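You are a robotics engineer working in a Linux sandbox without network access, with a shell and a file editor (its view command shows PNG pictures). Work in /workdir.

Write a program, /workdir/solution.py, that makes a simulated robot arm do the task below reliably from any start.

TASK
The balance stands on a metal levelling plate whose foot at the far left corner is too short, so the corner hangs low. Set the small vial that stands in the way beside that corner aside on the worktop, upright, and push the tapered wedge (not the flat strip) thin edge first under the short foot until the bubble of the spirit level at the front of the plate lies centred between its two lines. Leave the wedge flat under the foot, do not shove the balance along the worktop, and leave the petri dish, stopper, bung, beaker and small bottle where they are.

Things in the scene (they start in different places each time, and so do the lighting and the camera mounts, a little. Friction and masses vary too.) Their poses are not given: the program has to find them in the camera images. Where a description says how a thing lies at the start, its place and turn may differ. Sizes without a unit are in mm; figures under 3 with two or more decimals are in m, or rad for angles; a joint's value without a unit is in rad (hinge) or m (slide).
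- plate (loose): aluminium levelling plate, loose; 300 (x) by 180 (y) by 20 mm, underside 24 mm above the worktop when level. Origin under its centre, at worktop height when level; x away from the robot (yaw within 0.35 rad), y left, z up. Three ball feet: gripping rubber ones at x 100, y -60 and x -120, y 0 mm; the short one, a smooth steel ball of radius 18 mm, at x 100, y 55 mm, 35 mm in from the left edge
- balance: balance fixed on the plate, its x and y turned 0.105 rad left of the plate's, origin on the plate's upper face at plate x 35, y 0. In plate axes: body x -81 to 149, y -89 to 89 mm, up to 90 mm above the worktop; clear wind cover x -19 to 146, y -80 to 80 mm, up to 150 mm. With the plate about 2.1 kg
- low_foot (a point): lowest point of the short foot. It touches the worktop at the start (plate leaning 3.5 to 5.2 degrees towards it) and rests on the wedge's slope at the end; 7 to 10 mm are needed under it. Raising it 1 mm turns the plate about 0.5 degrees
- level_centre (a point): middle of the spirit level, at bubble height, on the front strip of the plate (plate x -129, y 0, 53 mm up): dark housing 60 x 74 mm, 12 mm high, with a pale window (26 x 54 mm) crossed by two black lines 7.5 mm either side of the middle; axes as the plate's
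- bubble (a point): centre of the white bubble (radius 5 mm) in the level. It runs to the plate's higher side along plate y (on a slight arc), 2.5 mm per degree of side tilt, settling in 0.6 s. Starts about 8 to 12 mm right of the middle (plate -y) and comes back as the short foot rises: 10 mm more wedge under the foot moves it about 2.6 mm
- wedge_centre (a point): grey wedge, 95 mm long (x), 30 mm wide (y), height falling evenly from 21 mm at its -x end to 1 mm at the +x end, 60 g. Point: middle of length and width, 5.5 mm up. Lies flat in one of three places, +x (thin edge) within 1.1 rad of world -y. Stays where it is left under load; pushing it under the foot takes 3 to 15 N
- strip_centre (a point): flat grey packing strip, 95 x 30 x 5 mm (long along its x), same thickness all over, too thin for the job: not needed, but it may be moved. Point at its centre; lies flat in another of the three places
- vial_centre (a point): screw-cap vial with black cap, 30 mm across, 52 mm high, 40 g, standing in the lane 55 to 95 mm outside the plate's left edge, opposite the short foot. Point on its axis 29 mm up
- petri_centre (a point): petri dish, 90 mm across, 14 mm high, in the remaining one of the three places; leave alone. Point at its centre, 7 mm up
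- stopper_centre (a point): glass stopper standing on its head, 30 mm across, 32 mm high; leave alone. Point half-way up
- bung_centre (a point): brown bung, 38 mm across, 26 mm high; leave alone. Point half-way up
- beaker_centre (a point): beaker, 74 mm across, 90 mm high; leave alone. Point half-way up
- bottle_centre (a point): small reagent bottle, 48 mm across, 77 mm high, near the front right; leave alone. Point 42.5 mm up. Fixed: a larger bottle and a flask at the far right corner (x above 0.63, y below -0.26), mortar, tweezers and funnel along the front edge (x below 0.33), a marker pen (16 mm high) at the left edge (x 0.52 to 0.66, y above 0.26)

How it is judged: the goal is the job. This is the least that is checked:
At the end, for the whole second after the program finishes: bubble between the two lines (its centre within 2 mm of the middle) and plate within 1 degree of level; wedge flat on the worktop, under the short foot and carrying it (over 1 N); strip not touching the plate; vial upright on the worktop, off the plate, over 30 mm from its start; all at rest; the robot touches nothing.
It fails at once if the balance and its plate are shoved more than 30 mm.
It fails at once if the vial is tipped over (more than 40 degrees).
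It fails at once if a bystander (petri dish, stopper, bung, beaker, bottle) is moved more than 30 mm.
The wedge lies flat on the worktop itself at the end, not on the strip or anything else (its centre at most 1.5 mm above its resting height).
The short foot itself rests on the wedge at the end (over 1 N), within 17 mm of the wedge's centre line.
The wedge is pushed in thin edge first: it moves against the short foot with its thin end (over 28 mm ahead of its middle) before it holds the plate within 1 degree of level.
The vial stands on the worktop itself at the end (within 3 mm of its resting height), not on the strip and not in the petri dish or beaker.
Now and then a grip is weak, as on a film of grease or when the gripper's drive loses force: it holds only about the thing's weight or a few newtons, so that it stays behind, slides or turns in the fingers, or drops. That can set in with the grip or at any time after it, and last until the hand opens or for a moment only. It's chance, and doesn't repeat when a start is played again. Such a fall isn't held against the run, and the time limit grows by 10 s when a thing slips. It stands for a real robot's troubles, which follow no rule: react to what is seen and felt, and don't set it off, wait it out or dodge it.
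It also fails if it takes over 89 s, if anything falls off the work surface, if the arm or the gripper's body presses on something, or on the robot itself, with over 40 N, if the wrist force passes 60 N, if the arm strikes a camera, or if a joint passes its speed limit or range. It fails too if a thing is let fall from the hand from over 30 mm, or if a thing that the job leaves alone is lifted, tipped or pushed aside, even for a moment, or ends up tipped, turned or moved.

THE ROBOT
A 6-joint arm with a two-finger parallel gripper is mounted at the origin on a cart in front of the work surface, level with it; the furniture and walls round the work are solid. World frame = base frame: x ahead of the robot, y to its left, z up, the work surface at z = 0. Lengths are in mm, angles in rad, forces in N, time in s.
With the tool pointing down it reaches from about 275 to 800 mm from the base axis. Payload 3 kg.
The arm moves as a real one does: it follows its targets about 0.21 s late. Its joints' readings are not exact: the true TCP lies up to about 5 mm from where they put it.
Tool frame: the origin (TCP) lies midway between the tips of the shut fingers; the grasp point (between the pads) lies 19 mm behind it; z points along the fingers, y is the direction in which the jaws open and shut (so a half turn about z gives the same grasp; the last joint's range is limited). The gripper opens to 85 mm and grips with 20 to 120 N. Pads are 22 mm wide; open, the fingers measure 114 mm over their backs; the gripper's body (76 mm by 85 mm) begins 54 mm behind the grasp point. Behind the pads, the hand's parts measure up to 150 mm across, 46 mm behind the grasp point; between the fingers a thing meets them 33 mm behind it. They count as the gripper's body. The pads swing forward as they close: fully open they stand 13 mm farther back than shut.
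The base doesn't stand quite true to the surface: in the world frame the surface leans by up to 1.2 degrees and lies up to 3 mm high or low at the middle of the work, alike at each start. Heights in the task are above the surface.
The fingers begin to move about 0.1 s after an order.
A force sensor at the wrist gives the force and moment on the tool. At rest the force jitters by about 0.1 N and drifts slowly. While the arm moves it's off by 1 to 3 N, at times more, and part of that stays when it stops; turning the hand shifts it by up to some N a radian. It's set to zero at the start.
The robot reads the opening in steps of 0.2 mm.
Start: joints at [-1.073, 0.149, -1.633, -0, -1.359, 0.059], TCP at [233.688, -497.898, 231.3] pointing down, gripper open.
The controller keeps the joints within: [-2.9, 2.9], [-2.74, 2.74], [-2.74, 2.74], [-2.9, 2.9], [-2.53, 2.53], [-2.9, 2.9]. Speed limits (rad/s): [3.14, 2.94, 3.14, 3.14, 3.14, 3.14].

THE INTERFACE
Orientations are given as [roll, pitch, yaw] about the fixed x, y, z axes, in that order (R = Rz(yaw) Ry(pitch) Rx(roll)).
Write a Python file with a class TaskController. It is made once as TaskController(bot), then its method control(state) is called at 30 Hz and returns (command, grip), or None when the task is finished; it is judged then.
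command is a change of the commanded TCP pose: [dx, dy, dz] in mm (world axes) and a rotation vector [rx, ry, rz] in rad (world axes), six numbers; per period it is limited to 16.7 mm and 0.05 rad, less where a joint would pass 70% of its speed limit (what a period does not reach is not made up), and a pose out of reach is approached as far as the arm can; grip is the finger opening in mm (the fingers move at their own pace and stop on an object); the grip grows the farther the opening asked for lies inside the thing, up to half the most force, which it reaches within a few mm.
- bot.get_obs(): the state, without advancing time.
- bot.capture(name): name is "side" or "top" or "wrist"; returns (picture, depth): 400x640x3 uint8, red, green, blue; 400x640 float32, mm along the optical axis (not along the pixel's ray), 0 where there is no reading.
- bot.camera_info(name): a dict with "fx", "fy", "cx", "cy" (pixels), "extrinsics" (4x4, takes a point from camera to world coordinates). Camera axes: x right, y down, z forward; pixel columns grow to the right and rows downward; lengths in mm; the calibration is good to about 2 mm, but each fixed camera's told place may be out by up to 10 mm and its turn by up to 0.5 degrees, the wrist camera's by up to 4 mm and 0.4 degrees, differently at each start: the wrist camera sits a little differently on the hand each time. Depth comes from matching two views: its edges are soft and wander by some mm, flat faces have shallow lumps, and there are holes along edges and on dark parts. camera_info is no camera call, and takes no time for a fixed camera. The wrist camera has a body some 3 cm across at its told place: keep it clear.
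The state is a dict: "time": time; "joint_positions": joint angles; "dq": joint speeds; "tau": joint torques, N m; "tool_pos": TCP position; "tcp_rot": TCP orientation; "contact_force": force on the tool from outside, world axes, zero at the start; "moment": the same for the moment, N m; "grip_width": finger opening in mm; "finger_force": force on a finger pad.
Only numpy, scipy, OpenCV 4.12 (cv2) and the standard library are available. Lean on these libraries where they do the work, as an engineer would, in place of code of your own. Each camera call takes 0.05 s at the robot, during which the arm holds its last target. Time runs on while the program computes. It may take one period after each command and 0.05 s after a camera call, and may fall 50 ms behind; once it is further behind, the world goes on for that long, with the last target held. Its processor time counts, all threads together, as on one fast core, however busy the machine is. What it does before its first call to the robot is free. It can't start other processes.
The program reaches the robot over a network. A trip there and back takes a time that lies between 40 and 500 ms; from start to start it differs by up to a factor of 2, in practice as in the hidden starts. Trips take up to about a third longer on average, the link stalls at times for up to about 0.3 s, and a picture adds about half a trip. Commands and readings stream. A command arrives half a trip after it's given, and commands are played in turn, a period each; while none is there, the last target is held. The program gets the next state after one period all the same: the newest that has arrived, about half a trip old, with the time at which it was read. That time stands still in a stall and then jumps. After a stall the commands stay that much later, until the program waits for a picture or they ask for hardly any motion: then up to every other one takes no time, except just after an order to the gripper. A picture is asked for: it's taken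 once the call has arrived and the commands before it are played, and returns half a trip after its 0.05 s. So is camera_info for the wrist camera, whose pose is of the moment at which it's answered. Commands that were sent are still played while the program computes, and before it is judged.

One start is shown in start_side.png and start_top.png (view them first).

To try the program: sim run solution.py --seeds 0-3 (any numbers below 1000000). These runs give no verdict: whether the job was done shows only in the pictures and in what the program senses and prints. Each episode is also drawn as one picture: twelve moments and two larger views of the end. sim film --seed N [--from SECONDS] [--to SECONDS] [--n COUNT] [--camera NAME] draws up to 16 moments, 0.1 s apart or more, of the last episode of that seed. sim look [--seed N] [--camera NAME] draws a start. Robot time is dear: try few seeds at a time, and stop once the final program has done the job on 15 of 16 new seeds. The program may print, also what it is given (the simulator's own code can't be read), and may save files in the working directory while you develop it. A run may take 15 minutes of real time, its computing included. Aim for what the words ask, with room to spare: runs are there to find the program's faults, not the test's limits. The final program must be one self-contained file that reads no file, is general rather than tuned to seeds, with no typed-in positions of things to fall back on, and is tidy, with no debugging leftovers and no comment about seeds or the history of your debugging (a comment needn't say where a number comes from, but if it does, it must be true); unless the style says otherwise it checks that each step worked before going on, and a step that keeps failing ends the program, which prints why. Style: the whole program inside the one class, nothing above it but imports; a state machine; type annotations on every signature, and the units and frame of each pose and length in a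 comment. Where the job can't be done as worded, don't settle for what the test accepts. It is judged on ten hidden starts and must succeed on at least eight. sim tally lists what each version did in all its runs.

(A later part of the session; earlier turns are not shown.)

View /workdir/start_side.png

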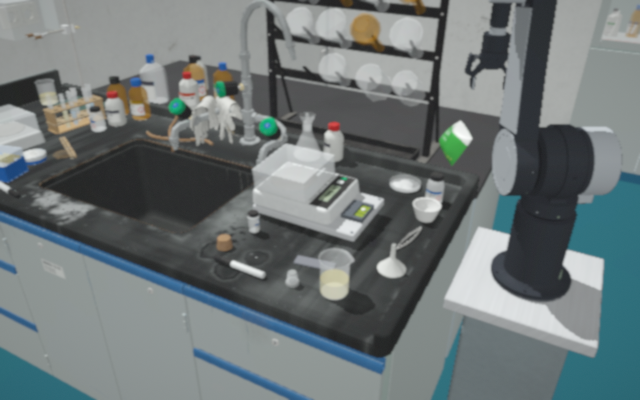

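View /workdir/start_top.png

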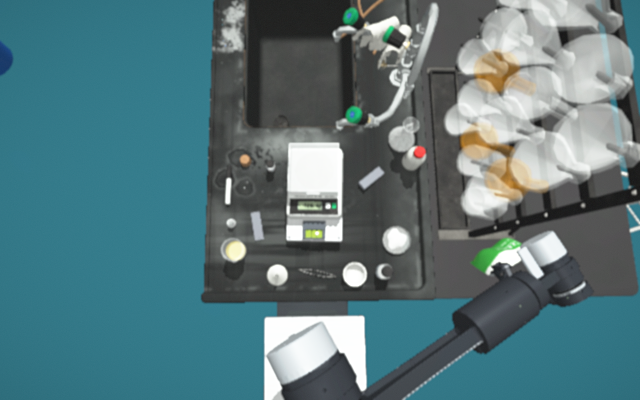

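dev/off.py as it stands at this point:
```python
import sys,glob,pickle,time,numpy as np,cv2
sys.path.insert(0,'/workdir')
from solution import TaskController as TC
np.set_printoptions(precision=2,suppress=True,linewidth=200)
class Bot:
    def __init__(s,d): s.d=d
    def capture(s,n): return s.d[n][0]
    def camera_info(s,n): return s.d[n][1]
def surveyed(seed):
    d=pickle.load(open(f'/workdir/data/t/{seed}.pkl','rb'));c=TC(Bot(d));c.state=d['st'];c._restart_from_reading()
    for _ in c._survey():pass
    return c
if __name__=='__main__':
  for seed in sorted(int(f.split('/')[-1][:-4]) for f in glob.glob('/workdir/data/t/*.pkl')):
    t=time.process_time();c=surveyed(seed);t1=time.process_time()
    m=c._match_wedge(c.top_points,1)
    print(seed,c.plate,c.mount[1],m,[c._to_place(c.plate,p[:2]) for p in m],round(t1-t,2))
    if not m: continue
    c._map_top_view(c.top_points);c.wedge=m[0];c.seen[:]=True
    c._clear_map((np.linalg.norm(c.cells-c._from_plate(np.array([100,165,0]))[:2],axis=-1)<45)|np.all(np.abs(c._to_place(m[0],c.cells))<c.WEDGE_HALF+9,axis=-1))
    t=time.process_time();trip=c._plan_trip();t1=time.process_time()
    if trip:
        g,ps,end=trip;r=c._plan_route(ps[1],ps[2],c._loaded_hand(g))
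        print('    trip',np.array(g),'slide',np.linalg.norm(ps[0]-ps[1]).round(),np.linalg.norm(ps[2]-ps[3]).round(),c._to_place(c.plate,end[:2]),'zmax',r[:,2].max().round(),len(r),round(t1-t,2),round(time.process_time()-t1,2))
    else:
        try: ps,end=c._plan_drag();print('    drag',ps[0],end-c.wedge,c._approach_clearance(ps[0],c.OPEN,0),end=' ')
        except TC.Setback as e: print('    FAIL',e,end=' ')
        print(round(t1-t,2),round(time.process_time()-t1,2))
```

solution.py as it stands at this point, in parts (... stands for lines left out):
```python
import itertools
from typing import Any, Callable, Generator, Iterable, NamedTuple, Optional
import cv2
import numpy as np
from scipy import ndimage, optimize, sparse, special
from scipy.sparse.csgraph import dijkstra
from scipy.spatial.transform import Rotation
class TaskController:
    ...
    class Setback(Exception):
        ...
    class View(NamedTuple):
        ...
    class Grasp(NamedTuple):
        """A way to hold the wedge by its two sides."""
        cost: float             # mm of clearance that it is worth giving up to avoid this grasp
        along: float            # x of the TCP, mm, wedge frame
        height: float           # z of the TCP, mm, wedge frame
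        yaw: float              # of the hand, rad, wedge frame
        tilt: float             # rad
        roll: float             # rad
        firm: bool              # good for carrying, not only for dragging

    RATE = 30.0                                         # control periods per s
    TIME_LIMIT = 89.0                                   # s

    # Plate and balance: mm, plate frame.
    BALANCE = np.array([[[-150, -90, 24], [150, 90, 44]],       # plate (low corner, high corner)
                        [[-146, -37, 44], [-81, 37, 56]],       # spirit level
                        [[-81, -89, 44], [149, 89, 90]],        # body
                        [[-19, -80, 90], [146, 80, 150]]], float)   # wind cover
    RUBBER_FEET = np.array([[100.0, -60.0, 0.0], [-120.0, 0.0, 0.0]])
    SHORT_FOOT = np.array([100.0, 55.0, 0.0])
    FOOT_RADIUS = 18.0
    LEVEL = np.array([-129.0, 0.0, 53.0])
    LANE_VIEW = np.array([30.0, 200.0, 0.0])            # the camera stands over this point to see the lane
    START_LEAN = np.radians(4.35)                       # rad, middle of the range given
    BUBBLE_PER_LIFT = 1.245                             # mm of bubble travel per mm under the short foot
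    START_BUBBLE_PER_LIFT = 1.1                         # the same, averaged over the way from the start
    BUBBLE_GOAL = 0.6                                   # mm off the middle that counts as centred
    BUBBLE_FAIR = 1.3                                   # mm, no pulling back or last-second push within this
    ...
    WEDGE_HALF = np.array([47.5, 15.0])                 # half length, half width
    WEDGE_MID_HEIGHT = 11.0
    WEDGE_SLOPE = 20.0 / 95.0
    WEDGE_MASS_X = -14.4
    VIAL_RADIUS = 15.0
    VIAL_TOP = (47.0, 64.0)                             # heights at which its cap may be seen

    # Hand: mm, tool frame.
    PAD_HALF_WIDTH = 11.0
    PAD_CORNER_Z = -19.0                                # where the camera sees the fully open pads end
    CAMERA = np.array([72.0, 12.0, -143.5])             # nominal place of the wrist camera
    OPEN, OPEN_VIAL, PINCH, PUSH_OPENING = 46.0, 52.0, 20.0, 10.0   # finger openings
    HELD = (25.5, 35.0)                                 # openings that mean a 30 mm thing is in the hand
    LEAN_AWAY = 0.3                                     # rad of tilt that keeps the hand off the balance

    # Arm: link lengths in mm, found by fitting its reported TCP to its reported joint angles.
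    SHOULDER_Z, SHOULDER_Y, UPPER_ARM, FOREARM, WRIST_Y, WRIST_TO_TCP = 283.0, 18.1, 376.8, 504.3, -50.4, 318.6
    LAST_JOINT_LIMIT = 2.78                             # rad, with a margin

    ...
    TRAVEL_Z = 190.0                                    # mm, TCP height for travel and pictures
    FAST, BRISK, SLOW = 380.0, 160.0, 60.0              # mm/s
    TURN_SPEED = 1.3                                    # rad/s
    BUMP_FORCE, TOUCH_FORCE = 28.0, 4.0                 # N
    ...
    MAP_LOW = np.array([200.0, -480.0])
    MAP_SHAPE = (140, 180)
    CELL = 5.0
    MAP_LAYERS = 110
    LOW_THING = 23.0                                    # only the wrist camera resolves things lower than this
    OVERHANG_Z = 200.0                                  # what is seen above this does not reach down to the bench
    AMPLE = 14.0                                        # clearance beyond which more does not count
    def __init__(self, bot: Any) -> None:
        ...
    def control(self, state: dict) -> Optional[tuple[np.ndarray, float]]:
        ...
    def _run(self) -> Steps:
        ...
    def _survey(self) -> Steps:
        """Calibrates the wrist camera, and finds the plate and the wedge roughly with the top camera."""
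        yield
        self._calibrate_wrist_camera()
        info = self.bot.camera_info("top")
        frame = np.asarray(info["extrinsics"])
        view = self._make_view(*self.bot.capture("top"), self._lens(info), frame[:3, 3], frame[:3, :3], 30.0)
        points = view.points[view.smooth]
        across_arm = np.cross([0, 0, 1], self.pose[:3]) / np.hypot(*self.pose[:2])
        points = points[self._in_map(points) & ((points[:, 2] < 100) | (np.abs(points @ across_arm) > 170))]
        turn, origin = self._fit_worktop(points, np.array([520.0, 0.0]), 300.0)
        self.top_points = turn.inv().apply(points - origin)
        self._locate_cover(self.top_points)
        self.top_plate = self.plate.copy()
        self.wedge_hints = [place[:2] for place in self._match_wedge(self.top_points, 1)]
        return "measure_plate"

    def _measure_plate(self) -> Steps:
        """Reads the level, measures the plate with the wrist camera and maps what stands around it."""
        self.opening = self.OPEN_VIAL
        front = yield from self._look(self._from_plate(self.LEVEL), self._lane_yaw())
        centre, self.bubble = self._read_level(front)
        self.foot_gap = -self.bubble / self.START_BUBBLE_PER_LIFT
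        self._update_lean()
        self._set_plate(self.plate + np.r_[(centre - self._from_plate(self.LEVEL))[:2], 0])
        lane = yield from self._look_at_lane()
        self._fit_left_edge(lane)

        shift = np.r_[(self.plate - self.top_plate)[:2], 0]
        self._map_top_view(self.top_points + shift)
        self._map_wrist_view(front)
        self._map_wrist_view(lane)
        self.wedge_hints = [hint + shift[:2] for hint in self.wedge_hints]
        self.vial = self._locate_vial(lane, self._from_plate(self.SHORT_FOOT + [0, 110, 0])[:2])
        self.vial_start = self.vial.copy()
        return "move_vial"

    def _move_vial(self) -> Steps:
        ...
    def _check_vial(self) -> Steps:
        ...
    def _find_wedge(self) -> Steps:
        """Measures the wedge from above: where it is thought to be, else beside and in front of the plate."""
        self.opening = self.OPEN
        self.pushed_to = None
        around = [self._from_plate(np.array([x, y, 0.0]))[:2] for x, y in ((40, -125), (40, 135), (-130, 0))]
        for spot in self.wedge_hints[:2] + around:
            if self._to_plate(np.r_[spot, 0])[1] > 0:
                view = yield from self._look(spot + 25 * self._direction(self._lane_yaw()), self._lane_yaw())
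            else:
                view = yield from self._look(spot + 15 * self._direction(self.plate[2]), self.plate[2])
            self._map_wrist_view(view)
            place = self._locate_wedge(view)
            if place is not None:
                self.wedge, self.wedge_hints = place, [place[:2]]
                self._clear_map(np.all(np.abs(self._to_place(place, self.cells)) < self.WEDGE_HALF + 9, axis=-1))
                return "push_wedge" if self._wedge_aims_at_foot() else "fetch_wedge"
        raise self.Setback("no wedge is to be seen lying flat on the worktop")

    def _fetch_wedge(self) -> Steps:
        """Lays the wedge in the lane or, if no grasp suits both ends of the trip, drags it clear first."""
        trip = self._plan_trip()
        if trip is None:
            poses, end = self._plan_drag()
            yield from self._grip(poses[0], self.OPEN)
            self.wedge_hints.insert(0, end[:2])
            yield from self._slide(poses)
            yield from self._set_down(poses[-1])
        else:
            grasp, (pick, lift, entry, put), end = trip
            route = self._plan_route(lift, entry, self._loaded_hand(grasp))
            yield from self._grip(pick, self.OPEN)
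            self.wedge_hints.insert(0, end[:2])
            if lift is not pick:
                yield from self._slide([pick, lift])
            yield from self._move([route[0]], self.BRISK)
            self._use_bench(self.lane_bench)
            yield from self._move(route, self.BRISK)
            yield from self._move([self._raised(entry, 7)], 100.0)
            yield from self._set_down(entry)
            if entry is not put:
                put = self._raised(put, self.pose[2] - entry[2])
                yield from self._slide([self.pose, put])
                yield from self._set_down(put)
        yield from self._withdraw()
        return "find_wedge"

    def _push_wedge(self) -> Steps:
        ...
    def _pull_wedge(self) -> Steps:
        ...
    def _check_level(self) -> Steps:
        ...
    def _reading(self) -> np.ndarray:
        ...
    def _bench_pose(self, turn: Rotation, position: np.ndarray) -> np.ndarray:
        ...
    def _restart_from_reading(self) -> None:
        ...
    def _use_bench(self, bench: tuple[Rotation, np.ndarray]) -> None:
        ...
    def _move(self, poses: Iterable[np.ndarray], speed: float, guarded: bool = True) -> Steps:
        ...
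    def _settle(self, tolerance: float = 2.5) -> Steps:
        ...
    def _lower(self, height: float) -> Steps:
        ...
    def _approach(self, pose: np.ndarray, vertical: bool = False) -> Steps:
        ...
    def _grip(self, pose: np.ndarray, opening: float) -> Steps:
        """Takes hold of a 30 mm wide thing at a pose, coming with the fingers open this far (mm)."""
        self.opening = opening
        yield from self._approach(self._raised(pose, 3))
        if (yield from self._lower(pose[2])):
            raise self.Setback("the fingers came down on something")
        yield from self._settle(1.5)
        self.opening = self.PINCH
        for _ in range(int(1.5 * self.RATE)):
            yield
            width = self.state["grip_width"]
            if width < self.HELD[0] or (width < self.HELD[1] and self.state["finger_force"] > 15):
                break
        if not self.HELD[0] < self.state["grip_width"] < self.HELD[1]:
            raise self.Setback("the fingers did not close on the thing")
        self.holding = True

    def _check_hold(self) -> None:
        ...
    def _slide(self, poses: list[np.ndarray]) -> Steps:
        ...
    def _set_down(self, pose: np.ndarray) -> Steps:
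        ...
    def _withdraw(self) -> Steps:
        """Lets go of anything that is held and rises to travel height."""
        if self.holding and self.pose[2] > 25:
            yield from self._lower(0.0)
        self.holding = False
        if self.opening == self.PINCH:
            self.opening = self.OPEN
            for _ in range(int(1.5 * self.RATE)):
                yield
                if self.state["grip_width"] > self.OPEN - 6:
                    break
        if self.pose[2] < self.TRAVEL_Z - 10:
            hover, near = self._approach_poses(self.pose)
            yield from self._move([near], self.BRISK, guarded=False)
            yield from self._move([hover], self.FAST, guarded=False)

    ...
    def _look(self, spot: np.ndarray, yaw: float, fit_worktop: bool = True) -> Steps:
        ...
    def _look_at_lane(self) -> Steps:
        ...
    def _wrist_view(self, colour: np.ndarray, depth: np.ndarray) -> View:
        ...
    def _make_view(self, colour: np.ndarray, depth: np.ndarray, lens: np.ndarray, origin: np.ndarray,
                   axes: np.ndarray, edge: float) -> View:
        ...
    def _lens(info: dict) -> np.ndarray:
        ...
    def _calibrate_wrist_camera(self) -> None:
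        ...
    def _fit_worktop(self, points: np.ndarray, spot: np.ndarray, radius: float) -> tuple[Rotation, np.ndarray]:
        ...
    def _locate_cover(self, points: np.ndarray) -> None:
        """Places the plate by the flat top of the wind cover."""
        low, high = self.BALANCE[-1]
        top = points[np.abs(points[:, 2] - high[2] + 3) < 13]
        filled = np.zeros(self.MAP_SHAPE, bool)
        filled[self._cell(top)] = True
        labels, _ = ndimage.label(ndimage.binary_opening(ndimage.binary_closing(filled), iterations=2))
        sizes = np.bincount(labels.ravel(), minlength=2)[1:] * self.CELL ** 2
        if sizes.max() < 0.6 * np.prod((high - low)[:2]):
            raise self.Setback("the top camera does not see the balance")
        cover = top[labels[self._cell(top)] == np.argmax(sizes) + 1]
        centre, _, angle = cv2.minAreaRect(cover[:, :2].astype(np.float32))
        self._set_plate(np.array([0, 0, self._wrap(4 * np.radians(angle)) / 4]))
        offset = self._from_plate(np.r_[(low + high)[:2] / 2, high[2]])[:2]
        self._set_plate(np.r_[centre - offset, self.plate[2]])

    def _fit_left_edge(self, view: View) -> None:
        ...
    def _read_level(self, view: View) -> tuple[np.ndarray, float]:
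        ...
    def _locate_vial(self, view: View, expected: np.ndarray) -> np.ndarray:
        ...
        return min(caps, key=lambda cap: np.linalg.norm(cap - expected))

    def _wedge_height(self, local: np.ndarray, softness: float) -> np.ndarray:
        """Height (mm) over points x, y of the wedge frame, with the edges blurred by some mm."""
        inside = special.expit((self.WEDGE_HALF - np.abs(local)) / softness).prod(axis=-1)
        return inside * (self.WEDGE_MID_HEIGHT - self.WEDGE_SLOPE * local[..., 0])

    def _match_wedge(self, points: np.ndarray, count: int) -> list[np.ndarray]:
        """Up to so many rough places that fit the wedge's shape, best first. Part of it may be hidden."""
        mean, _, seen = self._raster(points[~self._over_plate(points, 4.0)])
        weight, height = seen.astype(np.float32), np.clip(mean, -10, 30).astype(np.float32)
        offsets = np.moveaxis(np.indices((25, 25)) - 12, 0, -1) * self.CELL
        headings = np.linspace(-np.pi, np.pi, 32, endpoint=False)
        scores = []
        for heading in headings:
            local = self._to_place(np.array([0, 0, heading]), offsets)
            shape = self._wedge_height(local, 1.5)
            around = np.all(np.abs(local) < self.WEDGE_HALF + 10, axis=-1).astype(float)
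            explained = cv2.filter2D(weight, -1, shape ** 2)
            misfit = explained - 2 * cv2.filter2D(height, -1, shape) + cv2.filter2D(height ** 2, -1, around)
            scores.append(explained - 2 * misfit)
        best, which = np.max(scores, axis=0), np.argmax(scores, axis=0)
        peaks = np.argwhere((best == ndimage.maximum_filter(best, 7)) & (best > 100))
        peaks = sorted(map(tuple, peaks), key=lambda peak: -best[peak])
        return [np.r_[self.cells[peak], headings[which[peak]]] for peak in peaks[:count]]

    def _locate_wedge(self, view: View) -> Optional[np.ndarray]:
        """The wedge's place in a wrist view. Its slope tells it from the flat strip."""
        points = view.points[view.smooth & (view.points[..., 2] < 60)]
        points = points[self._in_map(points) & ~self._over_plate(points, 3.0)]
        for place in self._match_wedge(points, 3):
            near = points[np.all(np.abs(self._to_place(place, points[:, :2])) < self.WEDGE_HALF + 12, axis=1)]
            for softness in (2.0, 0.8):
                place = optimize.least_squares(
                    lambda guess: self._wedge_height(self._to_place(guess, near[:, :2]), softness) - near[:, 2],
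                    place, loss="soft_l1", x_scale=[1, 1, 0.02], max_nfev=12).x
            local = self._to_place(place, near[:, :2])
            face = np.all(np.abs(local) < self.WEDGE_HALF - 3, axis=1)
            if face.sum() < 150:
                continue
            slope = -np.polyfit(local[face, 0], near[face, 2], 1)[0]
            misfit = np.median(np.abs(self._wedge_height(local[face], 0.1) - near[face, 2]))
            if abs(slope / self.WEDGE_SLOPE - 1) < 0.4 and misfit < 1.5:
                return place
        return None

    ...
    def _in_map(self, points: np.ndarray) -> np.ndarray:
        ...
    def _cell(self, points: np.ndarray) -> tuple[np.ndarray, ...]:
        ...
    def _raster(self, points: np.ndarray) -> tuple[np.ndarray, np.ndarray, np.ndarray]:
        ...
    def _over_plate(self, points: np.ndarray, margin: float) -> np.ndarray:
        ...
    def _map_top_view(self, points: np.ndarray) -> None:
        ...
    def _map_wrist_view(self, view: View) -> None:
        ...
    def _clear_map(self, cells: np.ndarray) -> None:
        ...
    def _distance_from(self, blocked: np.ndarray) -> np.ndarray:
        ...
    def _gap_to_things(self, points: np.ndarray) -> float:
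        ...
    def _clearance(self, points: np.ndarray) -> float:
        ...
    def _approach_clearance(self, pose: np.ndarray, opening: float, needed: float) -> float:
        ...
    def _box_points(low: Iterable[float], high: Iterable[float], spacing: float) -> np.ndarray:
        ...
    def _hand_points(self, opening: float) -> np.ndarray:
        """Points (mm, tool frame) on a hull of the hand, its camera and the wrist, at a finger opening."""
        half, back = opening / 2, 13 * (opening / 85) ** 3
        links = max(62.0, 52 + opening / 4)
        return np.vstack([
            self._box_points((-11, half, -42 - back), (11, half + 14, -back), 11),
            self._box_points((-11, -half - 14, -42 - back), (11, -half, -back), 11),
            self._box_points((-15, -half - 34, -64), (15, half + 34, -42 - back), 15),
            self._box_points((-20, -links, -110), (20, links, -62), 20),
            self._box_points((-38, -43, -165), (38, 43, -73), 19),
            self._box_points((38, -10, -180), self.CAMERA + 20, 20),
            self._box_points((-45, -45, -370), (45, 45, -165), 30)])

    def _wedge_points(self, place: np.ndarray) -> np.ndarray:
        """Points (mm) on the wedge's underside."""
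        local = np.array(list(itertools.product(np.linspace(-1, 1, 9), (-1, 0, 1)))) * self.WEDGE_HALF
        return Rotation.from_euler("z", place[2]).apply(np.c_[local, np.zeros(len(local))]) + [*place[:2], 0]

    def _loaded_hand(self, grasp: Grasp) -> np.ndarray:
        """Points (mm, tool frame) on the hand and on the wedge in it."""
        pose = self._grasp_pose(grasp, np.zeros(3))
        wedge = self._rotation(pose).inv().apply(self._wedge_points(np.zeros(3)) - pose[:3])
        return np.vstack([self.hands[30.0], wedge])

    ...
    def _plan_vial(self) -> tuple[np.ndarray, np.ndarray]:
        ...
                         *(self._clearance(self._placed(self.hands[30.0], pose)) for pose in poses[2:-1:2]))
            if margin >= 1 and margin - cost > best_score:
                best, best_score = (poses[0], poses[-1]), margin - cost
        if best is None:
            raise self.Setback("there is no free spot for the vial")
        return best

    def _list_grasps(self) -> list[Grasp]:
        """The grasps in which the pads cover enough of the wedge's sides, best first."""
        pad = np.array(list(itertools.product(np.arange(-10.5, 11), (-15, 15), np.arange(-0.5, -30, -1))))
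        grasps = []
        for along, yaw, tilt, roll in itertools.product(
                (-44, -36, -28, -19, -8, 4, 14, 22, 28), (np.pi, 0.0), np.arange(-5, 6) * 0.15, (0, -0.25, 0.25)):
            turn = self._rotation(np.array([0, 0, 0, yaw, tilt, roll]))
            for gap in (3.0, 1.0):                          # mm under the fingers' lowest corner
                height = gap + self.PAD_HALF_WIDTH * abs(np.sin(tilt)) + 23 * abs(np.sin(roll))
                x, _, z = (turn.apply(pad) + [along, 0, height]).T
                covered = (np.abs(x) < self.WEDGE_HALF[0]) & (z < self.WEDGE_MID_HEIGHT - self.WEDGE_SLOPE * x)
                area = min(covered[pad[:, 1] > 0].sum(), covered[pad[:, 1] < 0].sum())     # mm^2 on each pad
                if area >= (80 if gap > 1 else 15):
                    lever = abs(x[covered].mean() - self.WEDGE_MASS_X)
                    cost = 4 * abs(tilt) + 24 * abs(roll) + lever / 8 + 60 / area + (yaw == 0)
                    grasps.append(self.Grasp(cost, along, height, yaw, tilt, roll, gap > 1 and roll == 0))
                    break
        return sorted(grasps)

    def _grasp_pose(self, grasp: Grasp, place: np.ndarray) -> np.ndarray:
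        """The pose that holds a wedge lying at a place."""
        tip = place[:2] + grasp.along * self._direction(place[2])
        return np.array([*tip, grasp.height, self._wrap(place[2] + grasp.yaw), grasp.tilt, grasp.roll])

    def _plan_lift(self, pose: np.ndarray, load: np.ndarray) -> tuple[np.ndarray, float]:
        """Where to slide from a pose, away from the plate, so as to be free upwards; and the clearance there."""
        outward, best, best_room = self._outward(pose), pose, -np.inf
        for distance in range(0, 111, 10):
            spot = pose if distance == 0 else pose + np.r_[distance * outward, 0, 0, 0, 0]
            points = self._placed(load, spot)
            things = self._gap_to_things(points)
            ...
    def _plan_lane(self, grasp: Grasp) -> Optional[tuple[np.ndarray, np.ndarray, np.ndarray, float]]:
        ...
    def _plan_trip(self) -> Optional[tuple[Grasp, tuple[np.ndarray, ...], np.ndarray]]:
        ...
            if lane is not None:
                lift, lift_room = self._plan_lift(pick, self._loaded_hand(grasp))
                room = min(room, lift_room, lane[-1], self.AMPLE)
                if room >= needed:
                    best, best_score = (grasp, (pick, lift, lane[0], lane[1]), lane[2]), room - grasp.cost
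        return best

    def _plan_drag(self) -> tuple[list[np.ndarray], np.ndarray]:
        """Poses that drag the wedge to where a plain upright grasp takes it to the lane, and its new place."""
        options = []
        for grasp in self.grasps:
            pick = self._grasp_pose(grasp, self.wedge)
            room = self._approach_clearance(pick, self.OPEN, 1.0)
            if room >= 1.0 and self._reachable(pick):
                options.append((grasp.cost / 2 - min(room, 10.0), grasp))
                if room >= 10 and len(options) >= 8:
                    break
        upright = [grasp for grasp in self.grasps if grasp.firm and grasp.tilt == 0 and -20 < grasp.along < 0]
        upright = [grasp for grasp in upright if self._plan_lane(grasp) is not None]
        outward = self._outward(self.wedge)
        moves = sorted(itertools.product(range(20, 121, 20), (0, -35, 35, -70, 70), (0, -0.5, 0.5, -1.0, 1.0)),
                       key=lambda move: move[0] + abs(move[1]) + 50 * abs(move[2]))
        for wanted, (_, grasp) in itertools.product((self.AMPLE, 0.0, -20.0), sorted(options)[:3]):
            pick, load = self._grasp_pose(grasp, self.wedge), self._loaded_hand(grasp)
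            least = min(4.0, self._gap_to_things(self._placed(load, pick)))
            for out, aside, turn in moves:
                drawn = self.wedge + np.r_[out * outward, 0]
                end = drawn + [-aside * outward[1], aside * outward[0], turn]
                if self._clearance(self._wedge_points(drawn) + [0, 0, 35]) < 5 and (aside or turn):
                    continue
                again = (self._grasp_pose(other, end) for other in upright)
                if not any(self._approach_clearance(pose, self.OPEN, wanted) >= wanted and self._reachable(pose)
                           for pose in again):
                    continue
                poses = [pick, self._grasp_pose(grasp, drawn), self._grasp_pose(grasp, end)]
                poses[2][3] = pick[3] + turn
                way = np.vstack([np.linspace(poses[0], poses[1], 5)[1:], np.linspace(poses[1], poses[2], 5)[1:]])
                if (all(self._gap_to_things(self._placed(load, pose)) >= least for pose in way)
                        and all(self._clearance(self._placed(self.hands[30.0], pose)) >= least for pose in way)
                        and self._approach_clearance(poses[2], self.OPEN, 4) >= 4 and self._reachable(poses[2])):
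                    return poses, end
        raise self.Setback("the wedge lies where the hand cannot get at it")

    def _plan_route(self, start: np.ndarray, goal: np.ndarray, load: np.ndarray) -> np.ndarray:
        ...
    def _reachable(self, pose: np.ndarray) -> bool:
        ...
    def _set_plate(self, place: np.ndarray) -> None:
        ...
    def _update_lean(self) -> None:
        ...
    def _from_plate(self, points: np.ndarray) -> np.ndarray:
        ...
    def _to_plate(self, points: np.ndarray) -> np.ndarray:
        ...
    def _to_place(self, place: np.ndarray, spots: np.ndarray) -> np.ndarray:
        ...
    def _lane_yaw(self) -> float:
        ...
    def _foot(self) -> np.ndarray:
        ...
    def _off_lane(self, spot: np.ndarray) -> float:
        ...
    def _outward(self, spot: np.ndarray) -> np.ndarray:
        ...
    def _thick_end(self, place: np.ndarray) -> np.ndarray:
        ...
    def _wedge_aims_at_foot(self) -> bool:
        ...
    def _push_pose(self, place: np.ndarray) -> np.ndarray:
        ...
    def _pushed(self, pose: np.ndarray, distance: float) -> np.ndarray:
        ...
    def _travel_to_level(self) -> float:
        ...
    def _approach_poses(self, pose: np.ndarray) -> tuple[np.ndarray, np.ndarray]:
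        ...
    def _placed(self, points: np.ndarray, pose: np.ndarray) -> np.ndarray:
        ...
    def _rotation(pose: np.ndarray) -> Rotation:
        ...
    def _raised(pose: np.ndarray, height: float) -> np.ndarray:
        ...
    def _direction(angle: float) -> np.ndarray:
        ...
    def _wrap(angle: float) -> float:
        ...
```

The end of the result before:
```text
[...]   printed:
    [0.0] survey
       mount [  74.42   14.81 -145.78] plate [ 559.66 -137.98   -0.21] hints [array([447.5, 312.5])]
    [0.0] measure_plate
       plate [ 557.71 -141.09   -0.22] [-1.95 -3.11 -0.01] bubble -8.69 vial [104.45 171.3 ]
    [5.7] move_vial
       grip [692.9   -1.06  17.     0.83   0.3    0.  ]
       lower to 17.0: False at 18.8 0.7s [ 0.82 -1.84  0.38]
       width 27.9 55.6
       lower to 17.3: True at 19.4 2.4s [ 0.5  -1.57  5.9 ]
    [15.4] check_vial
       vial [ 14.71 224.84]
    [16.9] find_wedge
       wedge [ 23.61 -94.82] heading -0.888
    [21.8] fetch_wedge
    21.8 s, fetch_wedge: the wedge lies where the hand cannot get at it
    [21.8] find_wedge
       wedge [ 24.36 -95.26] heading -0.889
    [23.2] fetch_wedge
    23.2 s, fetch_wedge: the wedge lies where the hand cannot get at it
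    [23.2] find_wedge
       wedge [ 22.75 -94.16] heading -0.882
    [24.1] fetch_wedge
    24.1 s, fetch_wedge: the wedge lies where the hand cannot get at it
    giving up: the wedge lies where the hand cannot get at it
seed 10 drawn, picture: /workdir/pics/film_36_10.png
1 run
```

```bash
cd /workdir/dev; cat > snap.py <<'E'
from off import *
def load(seed,kind='fetch_wedge',n=0):
    log,views,snaps=pickle.load(open(f'/workdir/data/run_{seed}.pkl','rb'))
    c=TC(None);c.__dict__.update([s for k,s in snaps if k==kind][n]);c._clear_map(np.zeros(c.MAP_SHAPE,bool));return c,views
def draw(c,polys=()):
    im=cv2.applyColorMap(np.clip(c.heights*2+(c.heights>0)*30,0,255).astype(np.uint8),cv2.COLORMAP_TURBO);im[~c.seen&(c.heights==0)]=90
    im[c.overhang[:85].any(0)]=(255,0,255)
    im=cv2.resize(im,None,fx=5,fy=5,interpolation=cv2.INTER_NEAREST)
    px=lambda p:(int(p[1]+480),int(p[0]-200))
    cv2.polylines(im,[np.array([px(c._from_plate(np.array([x,y,44.]))) for x,y in((-150,-90),(150,-90),(150,90),(-150,90))])],True,(255,255,255))
    for p in c._wedge_points(c.wedge):cv2.circle(im,px(p),2,(255,255,255),-1)
    for P in polys:
        for p in P:cv2.circle(im,px(p),1,(0,255,0),-1)
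    return im[::-1,::-1]
if __name__=='__main__':
  ims=[]
  for seed in sys.argv[1:]:
    c,views=load(seed);ims.append(draw(c))
    o=[]
    for g in c.grasps:
        p=c._grasp_pose(g,c.wedge);H=c._placed(c.hands[c.OPEN],p)
        o.append((round(c._approach_clearance(p,c.OPEN,-99),1),round(c._clearance(H),1),round(c._gap_to_things(H),1),c._reachable(p),np.array(g)))
    for x in sorted(o,key=lambda x:-x[0]-30*x[3])[:10]:print(*x)
    print('best at grasp only');
    for x in sorted(o,key=lambda x:-x[1]-30*x[3])[:4]:print(*x)
  cv2.imwrite('../pics/a.png',np.hstack(ims))
E
python3 snap.py 56 10
```

View /workdir/pics/a.png

```text
9.0 9.0 9.0 True [ 5.72 28.    1.    3.14  0.    0.    0.  ]
9.0 9.0 9.0 True [ 6.72 28.    1.    0.    0.    0.    0.  ]
6.0 6.0 6.0 True [ 4.86 22.    1.    3.14  0.    0.    0.  ]
6.0 6.0 6.0 True [ 4.88 14.    3.    0.    0.    0.    1.  ]
6.0 6.0 6.0 True [ 5.86 22.    1.    0.    0.    0.    0.  ]
6.0 6.0 6.0 True [ 6.32 22.    2.64  0.   -0.15  0.    0.  ]
6.0 6.0 6.0 True [ 7.25 28.    2.64  0.   -0.15  0.    0.  ]
5.0 5.0 5.0 True [ 8.78 -8.    6.69  0.    0.   -0.25  0.  ]
4.0 4.0 11.0 True [ 2.8  -8.    4.64  0.    0.15  0.    1.  ]
4.0 4.0 11.0 True [3.53 4.   3.   0.   0.   0.   1.  ]
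best at grasp only
9.0 9.0 9.0 True [ 5.72 28.    1.    3.14  0.    0.    0.  ]
9.0 9.0 9.0 True [ 6.72 28.    1.    0.    0.    0.    0.  ]
-5.0 9.0 9.0 True [ 6.92 28.    2.64  3.14 -0.15  0.    0.  ]
-5.0 9.0 9.0 True [ 7.92 28.    2.64  0.    0.15  0.    0.  ]
-5.0 -5.0 -5.0 True [ 9.36 14.    8.5   3.14 -0.75  0.    0.  ]
-5.0 -5.0 -5.0 True [10.36 14.    8.5   0.    0.75  0.    0.  ]
-5.0 -5.0 -5.0 True [11.6  22.    7.21  3.14 -0.6   0.    0.  ]
-5.0 -5.0 -5.0 True [12.6  22.    7.21  0.    0.6   0.    0.  ]
-5.5 -5.5 -5.0 True [10.03 22.    5.78  3.14 -0.45  0.    0.  ]
-5.5 -5.5 -5.0 True [11.03 22.    5.78  0.    0.45  0.    0.  ]
-6.1 -6.1 -5.0 True [ 8.42 14.    7.21  3.14 -0.6   0.    0.  ]
-6.1 -6.1 -5.0 True [ 9.42 14.    7.21  0.    0.6   0.    0.  ]
-6.6 -6.6 -5.0 True [ 7.12  4.    8.5   3.14 -0.75  0.    0.  ]
-6.6 -6.6 -5.0 True [8.12 4.   8.5  0.   0.75 0.   0.  ]
best at grasp only
-5.0 -5.0 -5.0 True [ 9.36 14.    8.5   3.14 -0.75  0.    0.  ]
-5.0 -5.0 -5.0 True [10.36 14.    8.5   0.    0.75  0.    0.  ]
-5.0 -5.0 -5.0 True [11.6  22.    7.21  3.14 -0.6   0.    0.  ]
-5.0 -5.0 -5.0 True [12.6  22.    7.21  0.    0.6   0.    0.  ]
```

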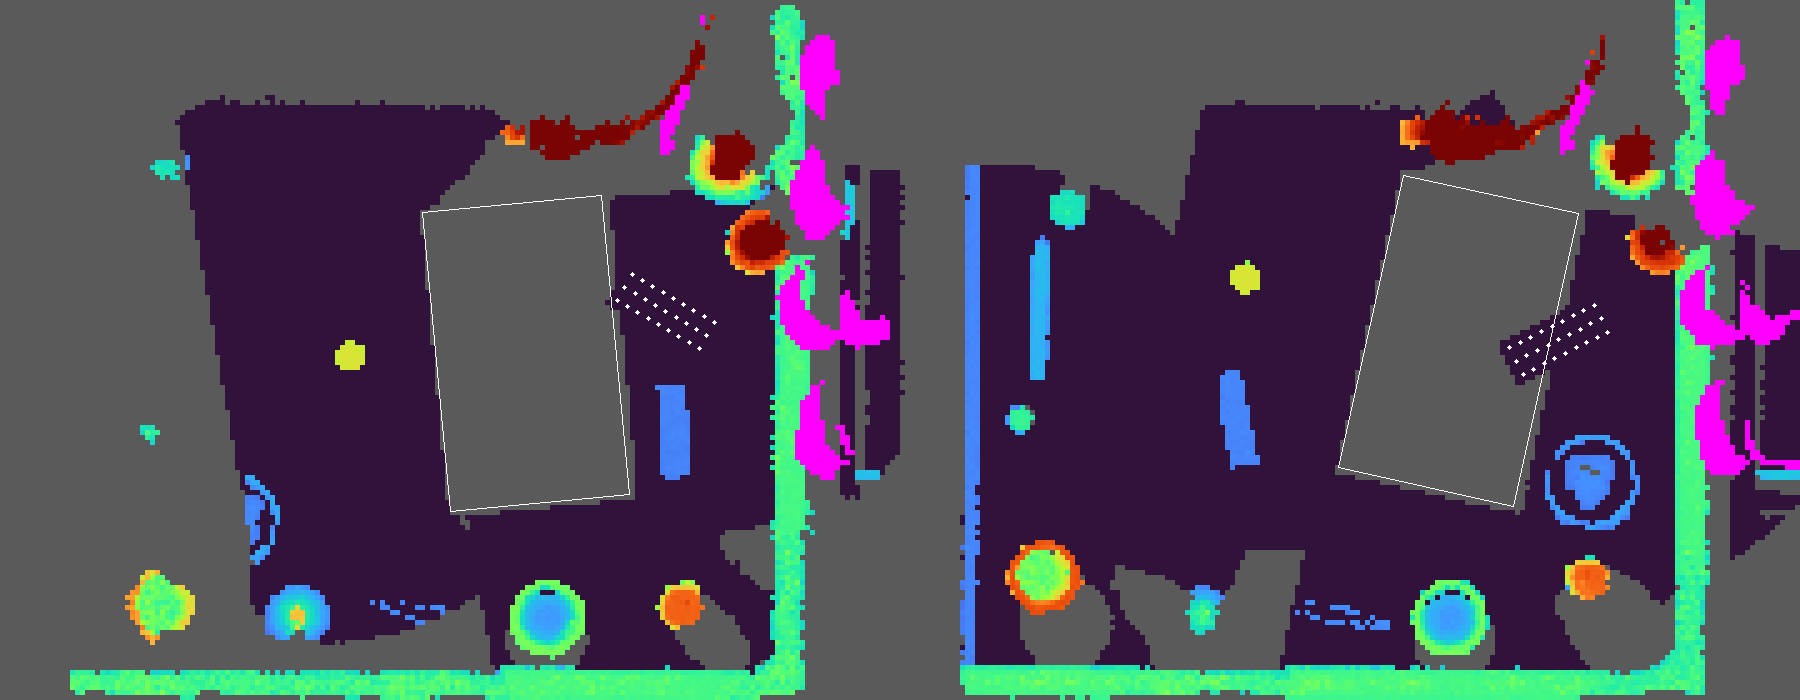

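```bash
cd /workdir; cat > dev/ed.py <<'E'
s=open('/workdir/solution.py').read()
def R(a,b,n=1):
    global s
    assert s.count(a)==n,(a,s.count(a)); s=s.replace(a,b)
def between(a,b,new):
    global s
    i=s.index(a);j=s.index(b,i);s=s[:i]+new+s[j:]
def save(): open('/workdir/solution.py','w').write(s)
E
cd dev; python3 - <<'E'
from ed import *
between("        return np.vstack([\n            self._box_points((-11, half","    def _wedge_points",'''        ring = self._direction(np.arange(16) * np.pi / 8).T
        return np.vstack([
            self._box_points((-11, half, -42 - back), (11, half + 14, -back), 11),          # fingers
            self._box_points((-11, -half - 14, -42 - back), (11, -half, -back), 11),
            self._box_points((-15, -half - 34, -64), (15, half + 34, -42 - back), 15),      # their links
            self._box_points((-18, -links, -105), (18, links, -66), 20),
            self._box_points((-27, -40, -95), (27, 40, -73), 20),                           # palm
            self._box_points((38, -8, -180), self.CAMERA + 20, 20),                         # camera
            *(np.c_[ring * (38, 43), np.full(16, -z)] for z in range(95, 170, 15)),         # body
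            *(np.c_[ring * 47, np.full(16, -z)] for z in range(170, 380, 25))])             # wrist

''')
R("OPEN, OPEN_VIAL, PINCH, PUSH_OPENING = 46.0, 52.0, 20.0, 10.0","OPEN, OPEN_WIDE, PINCH, PUSH_OPENING = 43.0, 56.0, 20.0, 10.0")
import ed
ed.s=ed.s.replace("OPEN_VIAL","OPEN_WIDE")
R("        firm: bool              # good","        opening: float          # of the fingers as they come down, mm\n        firm: bool              # good")
between("    def _list_grasps","    def _grasp_pose",'''    def _list_grasps(self) -> list[Grasp]:
        """The grasps in which the pads cover enough of the wedge's sides, best first.

        Rolled and skewed ones fit closer to the balance, but they turn the wedge as they close."""
        pad = np.array(list(itertools.product(np.arange(-10.5, 11), (-15, 15), np.arange(-0.5, -30, -1))))
        twists = [(0, 0), (0.25, 0), (-0.25, 0), (0, 0.3), (0, -0.3), (0, 0.55), (0, -0.55)]
        grasps = []
        for along, yaw, tilt, (roll, skew) in itertools.product(
                (-44, -36, -28, -19, -8, 4, 14, 22, 28, 34), (np.pi, 0.0), np.arange(-5, 6) * 0.15, twists):
            if skew and abs(tilt) > 0.35:
                continue
            turn = self._rotation(np.array([0, 0, 0, yaw, tilt, roll]))
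            for gap in (3.0, 0.5):                          # mm under the fingers' lowest corner
                height = gap + self.PAD_HALF_WIDTH * abs(np.sin(tilt)) + 23 * abs(np.sin(roll))
                x, _, z = (turn.apply(pad) + [along, 0, height]).T
                covered = (np.abs(x) < self.WEDGE_HALF[0]) & (z < self.WEDGE_MID_HEIGHT - self.WEDGE_SLOPE * x)
                area = min(covered[pad[:, 1] > 0].sum(), covered[pad[:, 1] < 0].sum())     # mm^2 on each pad
                if area >= (80 if gap > 1 else 15):
                    lever = abs(x[covered].mean() - self.WEDGE_MASS_X)
                    cost = 4 * abs(tilt) + 24 * abs(roll) + 10 * abs(skew) + lever / 8 + 100 / area + (yaw == 0)
                    grasps.append(self.Grasp(cost, along, height, yaw + skew, tilt, roll,
                                             self.OPEN_WIDE if skew else self.OPEN, gap > 1 and not (roll or skew)))
                    break
        return sorted(grasps)

''')
R("room = self._approach_clearance(pick, self.OPEN, 1.0)","room = self._approach_clearance(pick, grasp.opening, 1.0)")
R("""            poses, end = self._plan_drag()
            yield from self._grip(poses[0], self.OPEN)""","""            grasp, poses, end = self._plan_drag()
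            yield from self._grip(poses[0], grasp.opening)""")
R("def _plan_drag(self) -> tuple[list[np.ndarray], np.ndarray]:","def _plan_drag(self) -> tuple[Grasp, list[np.ndarray], np.ndarray]:")
R('"""Poses that drag the wedge to where a plain upright grasp takes it to the lane, and its new place."""','"""A grasp and poses that drag the wedge to where an upright grasp can take it, and its new place."""')
R("return poses, end","return grasp, poses, end")
R("""        self._set_plate(np.array([0, 0, self._wrap(4 * np.radians(angle)) / 4]))
""","""        yaw = self._wrap(4 * np.radians(angle)) / 4
        for _ in range(2):                                  # the plate's front strip gives a better direction
            x, y = self._to_place(np.array([*centre, yaw]), points[:, :2]).T
            strip = (-220 < x) & (x < -150) & (np.abs(y) < 108) & (28 < points[:, 2]) & (points[:, 2] < 62)
            if strip.sum() < 200:
                raise self.Setback("the top camera does not see the front of the plate")
            yaw += np.arctan2(self.lean * 100 + np.mean(np.percentile(y[strip], [5, 95])), x[strip].mean()) - np.pi
        self._set_plate(np.array([0, 0, self._wrap(yaw)]))
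""")
R("(best > 100)","(best > least)")
R("def _match_wedge(self, points: np.ndarray, count: int) -> list[np.ndarray]:\n        \"\"\"Up to so many rough places that fit the wedge's shape, best first. Part of it may be hidden.\"\"\"",
  "def _match_wedge(self, points: np.ndarray, least: float) -> list[np.ndarray]:\n        \"\"\"Rough places that fit the wedge's shape, best first. Part of it may be hidden. A place's score is the\n        squared height (mm^2, summed over map cells) that it explains, less twice what it gets wrong.\"\"\"")
R("for peak in peaks[:count]]","for peak in peaks[:3]]")
R("self._match_wedge(self.top_points, 1)]","self._match_wedge(self.top_points, 2500)[:1]]")
R("self._match_wedge(points, 3)","self._match_wedge(points, 60)")
R("HELD = (25.5, 35.0)                                 # openings that mean a 30 mm thing is in the hand","HELD = 25.0                                         # opening above which a 30 mm thing is in the hand")
between("        for _ in range(int(1.5 * self.RATE)):\n            yield\n            width","        self.holding = True",'''        for _ in range(int(1.5 * self.RATE)):
            yield
            if self.state["grip_width"] < self.HELD or self.state["finger_force"] > 15:
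                break
        if not self.HELD < self.state["grip_width"] < opening - 4:
            raise self.Setback("the fingers did not close on the thing")
''')
R("self.HELD[0]","self.HELD")
R("""            self.opening = self.OPEN
            for _ in range(int(1.5 * self.RATE)):
                yield
                if self.state["grip_width"] > self.OPEN - 6:""","""            self.opening = max(self.OPEN, self.state["grip_width"] + 12)
            for _ in range(int(1.5 * self.RATE)):
                yield
                if self.state["grip_width"] > self.opening - 5:""")
save()
E
sed -i 's/m=c._match_wedge(c.top_points,1)/m=c._match_wedge(c.top_points,2500)[:1]/; s/try: ps,end=c._plan_drag();print(.    drag.,ps\[0\]/try: g,ps,end=c._plan_drag();print("    drag",np.array(g)/' off.py
sed -i 's/c.hands\[c.OPEN\],p/c.hands[g.opening],p/; s/_approach_clearance(p,c.OPEN,-99)/_approach_clearance(p,g.opening,-99)/' snap.py
cat >> snap.py <<'E'
  for seed in sys.argv[1:]:
    c,views=load(seed);t=time.process_time();tr=c._plan_trip()
    if tr: print(seed,'trip',np.array(tr[0]),*tr[1])
    else:
        try: g,ps,end=c._plan_drag();print(seed,'drag',np.array(g),end-c.wedge)
        except TC.Setback as e: print(seed,e)
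    print(time.process_time()-t)
E
export OMP_NUM_THREADS=1 OPENBLAS_NUM_THREADS=1; python3 snap.py 56 10; python3 off.py
```

```text
17.0 21.0 21.0 True [ 6.79  4.    3.    0.3   0.    0.   56.    0.  ]
16.4 16.4 20.0 True [ 8.52 14.    2.14  0.3  -0.15  0.   56.    0.  ]
16.0 23.7 25.0 True [ 9.29  4.    3.    0.55  0.    0.   56.    0.  ]
16.0 16.0 16.0 True [ 9.71 22.    2.14  0.3  -0.15  0.   56.    0.  ]
15.7 15.7 25.0 True [  9.09 -28.     4.64   0.55   0.15   0.    56.     0.  ]
15.2 15.2 20.0 True [11.02 14.    2.14  0.55 -0.15  0.   56.    0.  ]
15.0 22.2 30.0 True [  8.05 -19.     4.64   0.55   0.15   0.    56.     0.  ]
15.0 15.0 15.0 True [10.71 28.    2.14  0.3  -0.15  0.   56.    0.  ]
15.0 15.0 15.0 True [12.21 22.    2.14  0.55 -0.15  0.   56.    0.  ]
15.0 15.0 15.0 True [13.21 28.    2.14  0.55 -0.15  0.   56.    0.  ]
best at grasp only
5.0 24.0 24.0 True [ 8.53 -8.    4.64  0.55  0.15  0.   56.    0.  ]
16.0 23.7 25.0 True [ 9.29  4.    3.    0.55  0.    0.   56.    0.  ]
15.0 22.2 30.0 True [  8.05 -19.     4.64   0.55   0.15   0.    56.     0.  ]
-5.0 22.0 22.0 True [  8.6  -19.     6.25   0.55   0.3    0.    56.     0.  ]
2.0 2.7 16.0 True [13.6  34.    0.5  -0.55  0.    0.   56.    0.  ]
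0.4 0.4 21.0 True [12.55 28.    0.5  -0.55  0.    0.   56.    0.  ]
0.0 1.0 24.0 True [11.45 14.    2.14 -0.55  0.15  0.   56.    0.  ]
-4.2 -4.2 27.0 True [11.65 22.    0.5  -0.55  0.    0.   56.    0.  ]
-4.7 -4.7 30.0 True [11.1 34.   0.5 -0.3  0.   0.  56.   0. ]
-5.0 -3.8 15.0 True [10.01 14.    3.75 -0.3   0.3   0.   56.    0.  ]
-5.0 -5.0 -5.0 True [10.11 14.    8.    3.14 -0.75  0.   43.    0.  ]
-5.0 -4.4 21.0 True [10.21 22.    2.14 -0.3   0.15  0.   56.    0.  ]
-5.0 -5.0 -5.0 True [10.67 22.    5.28  3.14 -0.45  0.   43.    0.  ]
-5.0 -2.8 13.0 True [10.7  22.    3.75  2.84 -0.3   0.   56.    0.  ]
best at grasp only
-5.0 10.0 10.0 True [13.92 28.    2.14 -0.55  0.15  0.   56.    0.  ]
-5.0 8.1 9.0 True [12.51 14.    3.75 -0.55  0.3   0.   56.    0.  ]
-5.0 7.2 17.0 True [12.71 22.    2.14 -0.55  0.15  0.   56.    0.  ]
-5.0 7.1 9.0 True [14.3  28.    3.75 -0.3   0.3   0.   56.    0.  ]
56 trip [ 3.03 -8.    4.64  0.    0.15  0.   43.    1.  ] [ 592.32 -238.93    4.64   -2.09    0.15    0.  ] [ 593.26 -248.89    4.64   -2.09    0.15    0.  ] [623.61 134.09   4.64  -1.48   0.15   0.  ] [624.55 124.13   4.64  -1.48   0.15   0.  ]
0.20787544700000016
10 the wedge lies where the hand cannot get at it
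1.2238997860000005
3 [ 553.02 -123.99    0.02] [  71.9    12.18 -142.21] [array([517.5 ,  82.5 ,  -1.37])] [array([-30.97, 207.22])] 0.7
    trip [  1.04 -19.     3.     3.14   0.     0.    43.     1.  ] slide 0.0 50.0 [100.  128.5] zmax 17.0 15 0.02 0.01
4 [551.32  29.89  -0.26] [  71.41   12.43 -146.86] [array([ 687.5 , -172.5 ,   -0.79])] [array([ 183.42, -160.83])] 0.66
    trip [ 3.1  -8.    6.25  0.   -0.3   0.   43.    1.  ] slide 30.0 30.0 [100.  128.5] zmax 169.0 95 0.16 0.04
5 [585.34 -40.8   -0.16] [  69.43   11.58 -145.83] [array([527.5, 142.5,  -0.2])] [array([-86.69, 171.54])] 0.64
    trip [  1.04 -19.     3.     3.14   0.     0.    43.     1.  ] slide 10.0 50.0 [100.  128.5] zmax 17.0 27 0.03 0.06
6 [564.94 -92.13  -0.07] [  72.31   11.22 -140.69] [array([477.5 , 117.5 ,  -0.79])] [array([-102.37,  202.77])] 0.88
    trip [  1.04 -19.     3.     3.14   0.     0.    43.     1.  ] slide 0.0 50.0 [100.  128.5] zmax 17.0 25 0.02 0.02
7 [570.32  16.85  -0.18] [  72.04   13.57 -142.05] [array([517.5 , 147.5 ,  -1.77])] [array([-74.84, 119.41])] 0.7
    trip [  1.04 -19.     3.     3.14   0.     0.    43.     1.  ] slide 110.0 40.0 [100.  128.5] zmax 17.0 18 0.06 0.02
8 [543.74 -32.33   0.15] [  72.78   13.84 -142.49] [array([ 577.5 , -257.5 ,   -1.96])] [array([  -0.52, -227.68])] 0.88
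    trip [  1.04 -19.     3.     3.14   0.     0.    43.     1.  ] slide 0.0 50.0 [100.  128.5] zmax 56.0 77 0.03 0.02
9 [568.75 -39.8    0.12] [  72.1    10.87 -142.6 ] [array([ 527.5 , -202.5 ,   -1.18])] [array([ -61.03, -156.36])] 0.85
    trip [  1.04 -19.     3.     3.14   0.     0.    43.     1.  ] slide 20.0 50.0 [100.  128.5] zmax 50.0 70 0.03 0.02
10 [ 564.65 -135.98   -0.21] [  74.36   14.82 -145.66] [array([447.5 , 312.5 ,   2.95])] [array([-207.28,  414.61])] 0.89
    trip [  1.04 -19.     3.     3.14   0.     0.    43.     1.  ] slide 0.0 50.0 [100.  128.5] zmax 17.0 34 0.02 0.04
11 [551.05 -51.82  -0.28] [  75.27   11.47 -144.95] [array([467.5 , 142.5 ,  -2.55])] [array([-134.78,  163.02])] 0.62
    trip [  1.04 -19.     3.     3.14   0.     0.    43.     1.  ] slide 10.0 50.0 [100.  128.5] zmax 17.0 26 0.02 0.02
12 [558.24  11.61  -0.21] [  70.46   12.56 -141.27] [array([ 482.5 , -252.5 ,   -1.77])] [array([ -19.77, -274.05])] 0.67
    trip [  1.04 -19.     3.     3.14   0.     0.    43.     1.  ] slide 0.0 50.0 [100.  128.5] zmax 58.0 75 0.02 0.01
13 [580.93 -91.21  -0.17] [  72.18   10.48 -141.77] [array([472.5 , 197.5 ,  -1.57])] [array([-156.48,  265.76])] 0.63
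    trip [  1.04 -19.     3.     3.14   0.     0.    43.     1.  ] slide 0.0 50.0 [100.  128.5] zmax 17.0 26 0.03 0.02
14 [557.57 -53.71   0.19] [  73.86   11.36 -143.14] [array([ 392.5 , -237.5 ,   -0.98])] [array([-196.72, -149.43])] 0.78
    trip [  1.55 -19.     4.64   3.14  -0.15   0.    43.     1.  ] slide 0.0 30.0 [100.  144.5] zmax 52.0 61 0.12 0.03
15 [ 533.86 -101.9    -0.26] [  71.35   16.04 -141.1 ] [array([ 527.5, -217.5,   -0.2])] [array([  24.08, -113.24])] 0.82
    FAIL the wedge lies where the hand cannot get at it 0.09 0.6
17 [ 538.97 -129.53   -0.08] [  69.55   13.11 -140.9 ] [array([ 422.5 , -222.5 ,   -0.39])] [array([-108.26, -102.4 ])] 0.66
    FAIL the wedge lies where the hand cannot get at it 0.06 2.17
18 [559.64 -65.21  -0.25] [  74.3    11.91 -141.11] [array([482.5 , 122.5 ,  -1.18])] [array([-121.84,  162.3 ])] 0.76
    trip [  1.04 -19.     3.     3.14   0.     0.    43.     1.  ] slide 10.0 50.0 [100.  128.5] zmax 17.0 27 0.03 0.03
19 [570.28 -83.91  -0.26] [  72.97   14.42 -143.31] [array([757.5 , 232.5 ,  -0.98])] [array([100.95, 353.52])] 0.69
    trip [  1.04 -19.     3.     3.14   0.     0.    43.     1.  ] slide 0.0 50.0 [100.  128.5] zmax 17.0 20 0.02 0.02
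21 [568.62 -86.03  -0.25] [  70.8    12.53 -142.98] [array([ 427.5 , -192.5 ,   -2.36])] [array([-110.69, -137.84])] 0.65
    trip [ 2.9  -8.    6.25  3.14 -0.3   0.   43.    1.  ] slide 30.0 10.0 [100.  184.5] zmax 64.0 64 0.13 0.02
26 [ 546.61 -101.9     0.1 ] [  75.     13.14 -142.94] [array([612.5, 292.5,   0. ])] [array([104.53, 385.96])] 0.67
    trip [  1.04 -19.     3.     3.14   0.     0.    43.     1.  ] slide 20.0 50.0 [100.  128.5] zmax 17.0 39 0.04 0.26
28 [539.74 -14.54  -0.28] [  70.63   14.22 -145.65] [array([ 672.5 , -172.5 ,   -2.16])] [array([ 171.45, -114.8 ])] 0.74
    trip [ 4.87  4.    6.25  3.14 -0.3   0.   43.    1.  ] slide 10.0 10.0 [100.  192.5] zmax 109.0 93 0.13 0.03
37 [547.56  17.13  -0.28] [  73.35   13.45 -146.17] [array([ 687.5 , -187.5 ,   -1.18])] [array([ 190.36, -158.82])] 0.87
    trip [  1.55 -19.     4.64   3.14  -0.15   0.    43.     1.  ] slide 20.0 30.0 [100.  144.5] zmax 71.0 91 0.4 0.04
38 [532.66 -91.73   0.07] [  73.96   11.68 -142.87] [array([397.5 , 177.5 ,  -0.98])] [array([-117.38,  277.45])] 0.75
    trip [  1.04 -19.     3.     3.14   0.     0.    43.     1.  ] slide 0.0 50.0 [100.  128.5] zmax 17.0 26 0.03 0.02
41 [ 551.12 -122.35    0.17] [  69.92   12.62 -141.15] [array([437.5 , 192.5 ,  -1.77])] [array([-60.16, 329.28])] 0.59
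    trip [  1.04 -19.     3.     3.14   0.     0.    43.     1.  ] slide 0.0 50.0 [100.  128.5] zmax 17.0 20 0.02 0.02
48 [574.29 -30.9    0.09] [  68.87   14.82 -145.12] [array([ 467.5 , -177.5 ,   -1.37])] [array([-119.01, -136.87])] 0.86
    trip [ 1.16 -8.    3.    3.14  0.    0.   43.    1.  ] slide 30.0 40.0 [100.  136.5] zmax 27.0 64 0.04 0.02
52 [536.26  -0.48  -0.29] [  74.82   12.7  -147.07] [array([ 477.5 , -262.5 ,   -2.75])] [array([  19.94, -267.79])] 0.96
    trip [  1.04 -19.     3.     3.14   0.     0.    43.     1.  ] slide 40.0 50.0 [100.  128.5] zmax 81.0 87 0.05 0.03
55 [566.77 -56.26  -0.18] [  69.67   13.31 -141.15] [array([427.5 , 142.5 ,  -2.36])] [array([-173.33,  169.88])] 1.05
    trip [  1.04 -19.     3.     3.14   0.     0.    43.     1.  ] slide 0.0 50.0 [100.  128.5] zmax 17.0 30 0.04 0.03
56 [ 551.53 -115.48    0.1 ] [  69.77   11.31 -145.5 ] [array([ 602.5 , -252.5 ,   -1.96])] [array([  36.92, -141.45])] 1.07
    trip [ 3.03 -8.    4.64  0.    0.15  0.   43.    1.  ] slide 10.0 20.0 [100.  208.5] zmax 63.0 81 0.06 0.03
57 [581.21 -65.86  -0.1 ] [  69.97   12.66 -140.76] [array([ 522.5 , -272.5 ,   -0.79])] [array([ -38.6 , -211.32])] 0.88
    trip [  1.04 -19.     3.     3.14   0.     0.    43.     1.  ] slide 0.0 50.0 [100.  128.5] zmax 46.0 73 0.04 0.03
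61 [542.1  -90.63   0.09] [  73.87   14.41 -144.67] [array([482.5 ,  87.5 ,  -1.18])] [array([-43.51, 182.73])] 0.67
    trip [  1.04 -19.     3.     3.14   0.     0.    43.     1.  ] slide 0.0 50.0 [100.  128.5] zmax 17.0 18 0.02 0.02
```

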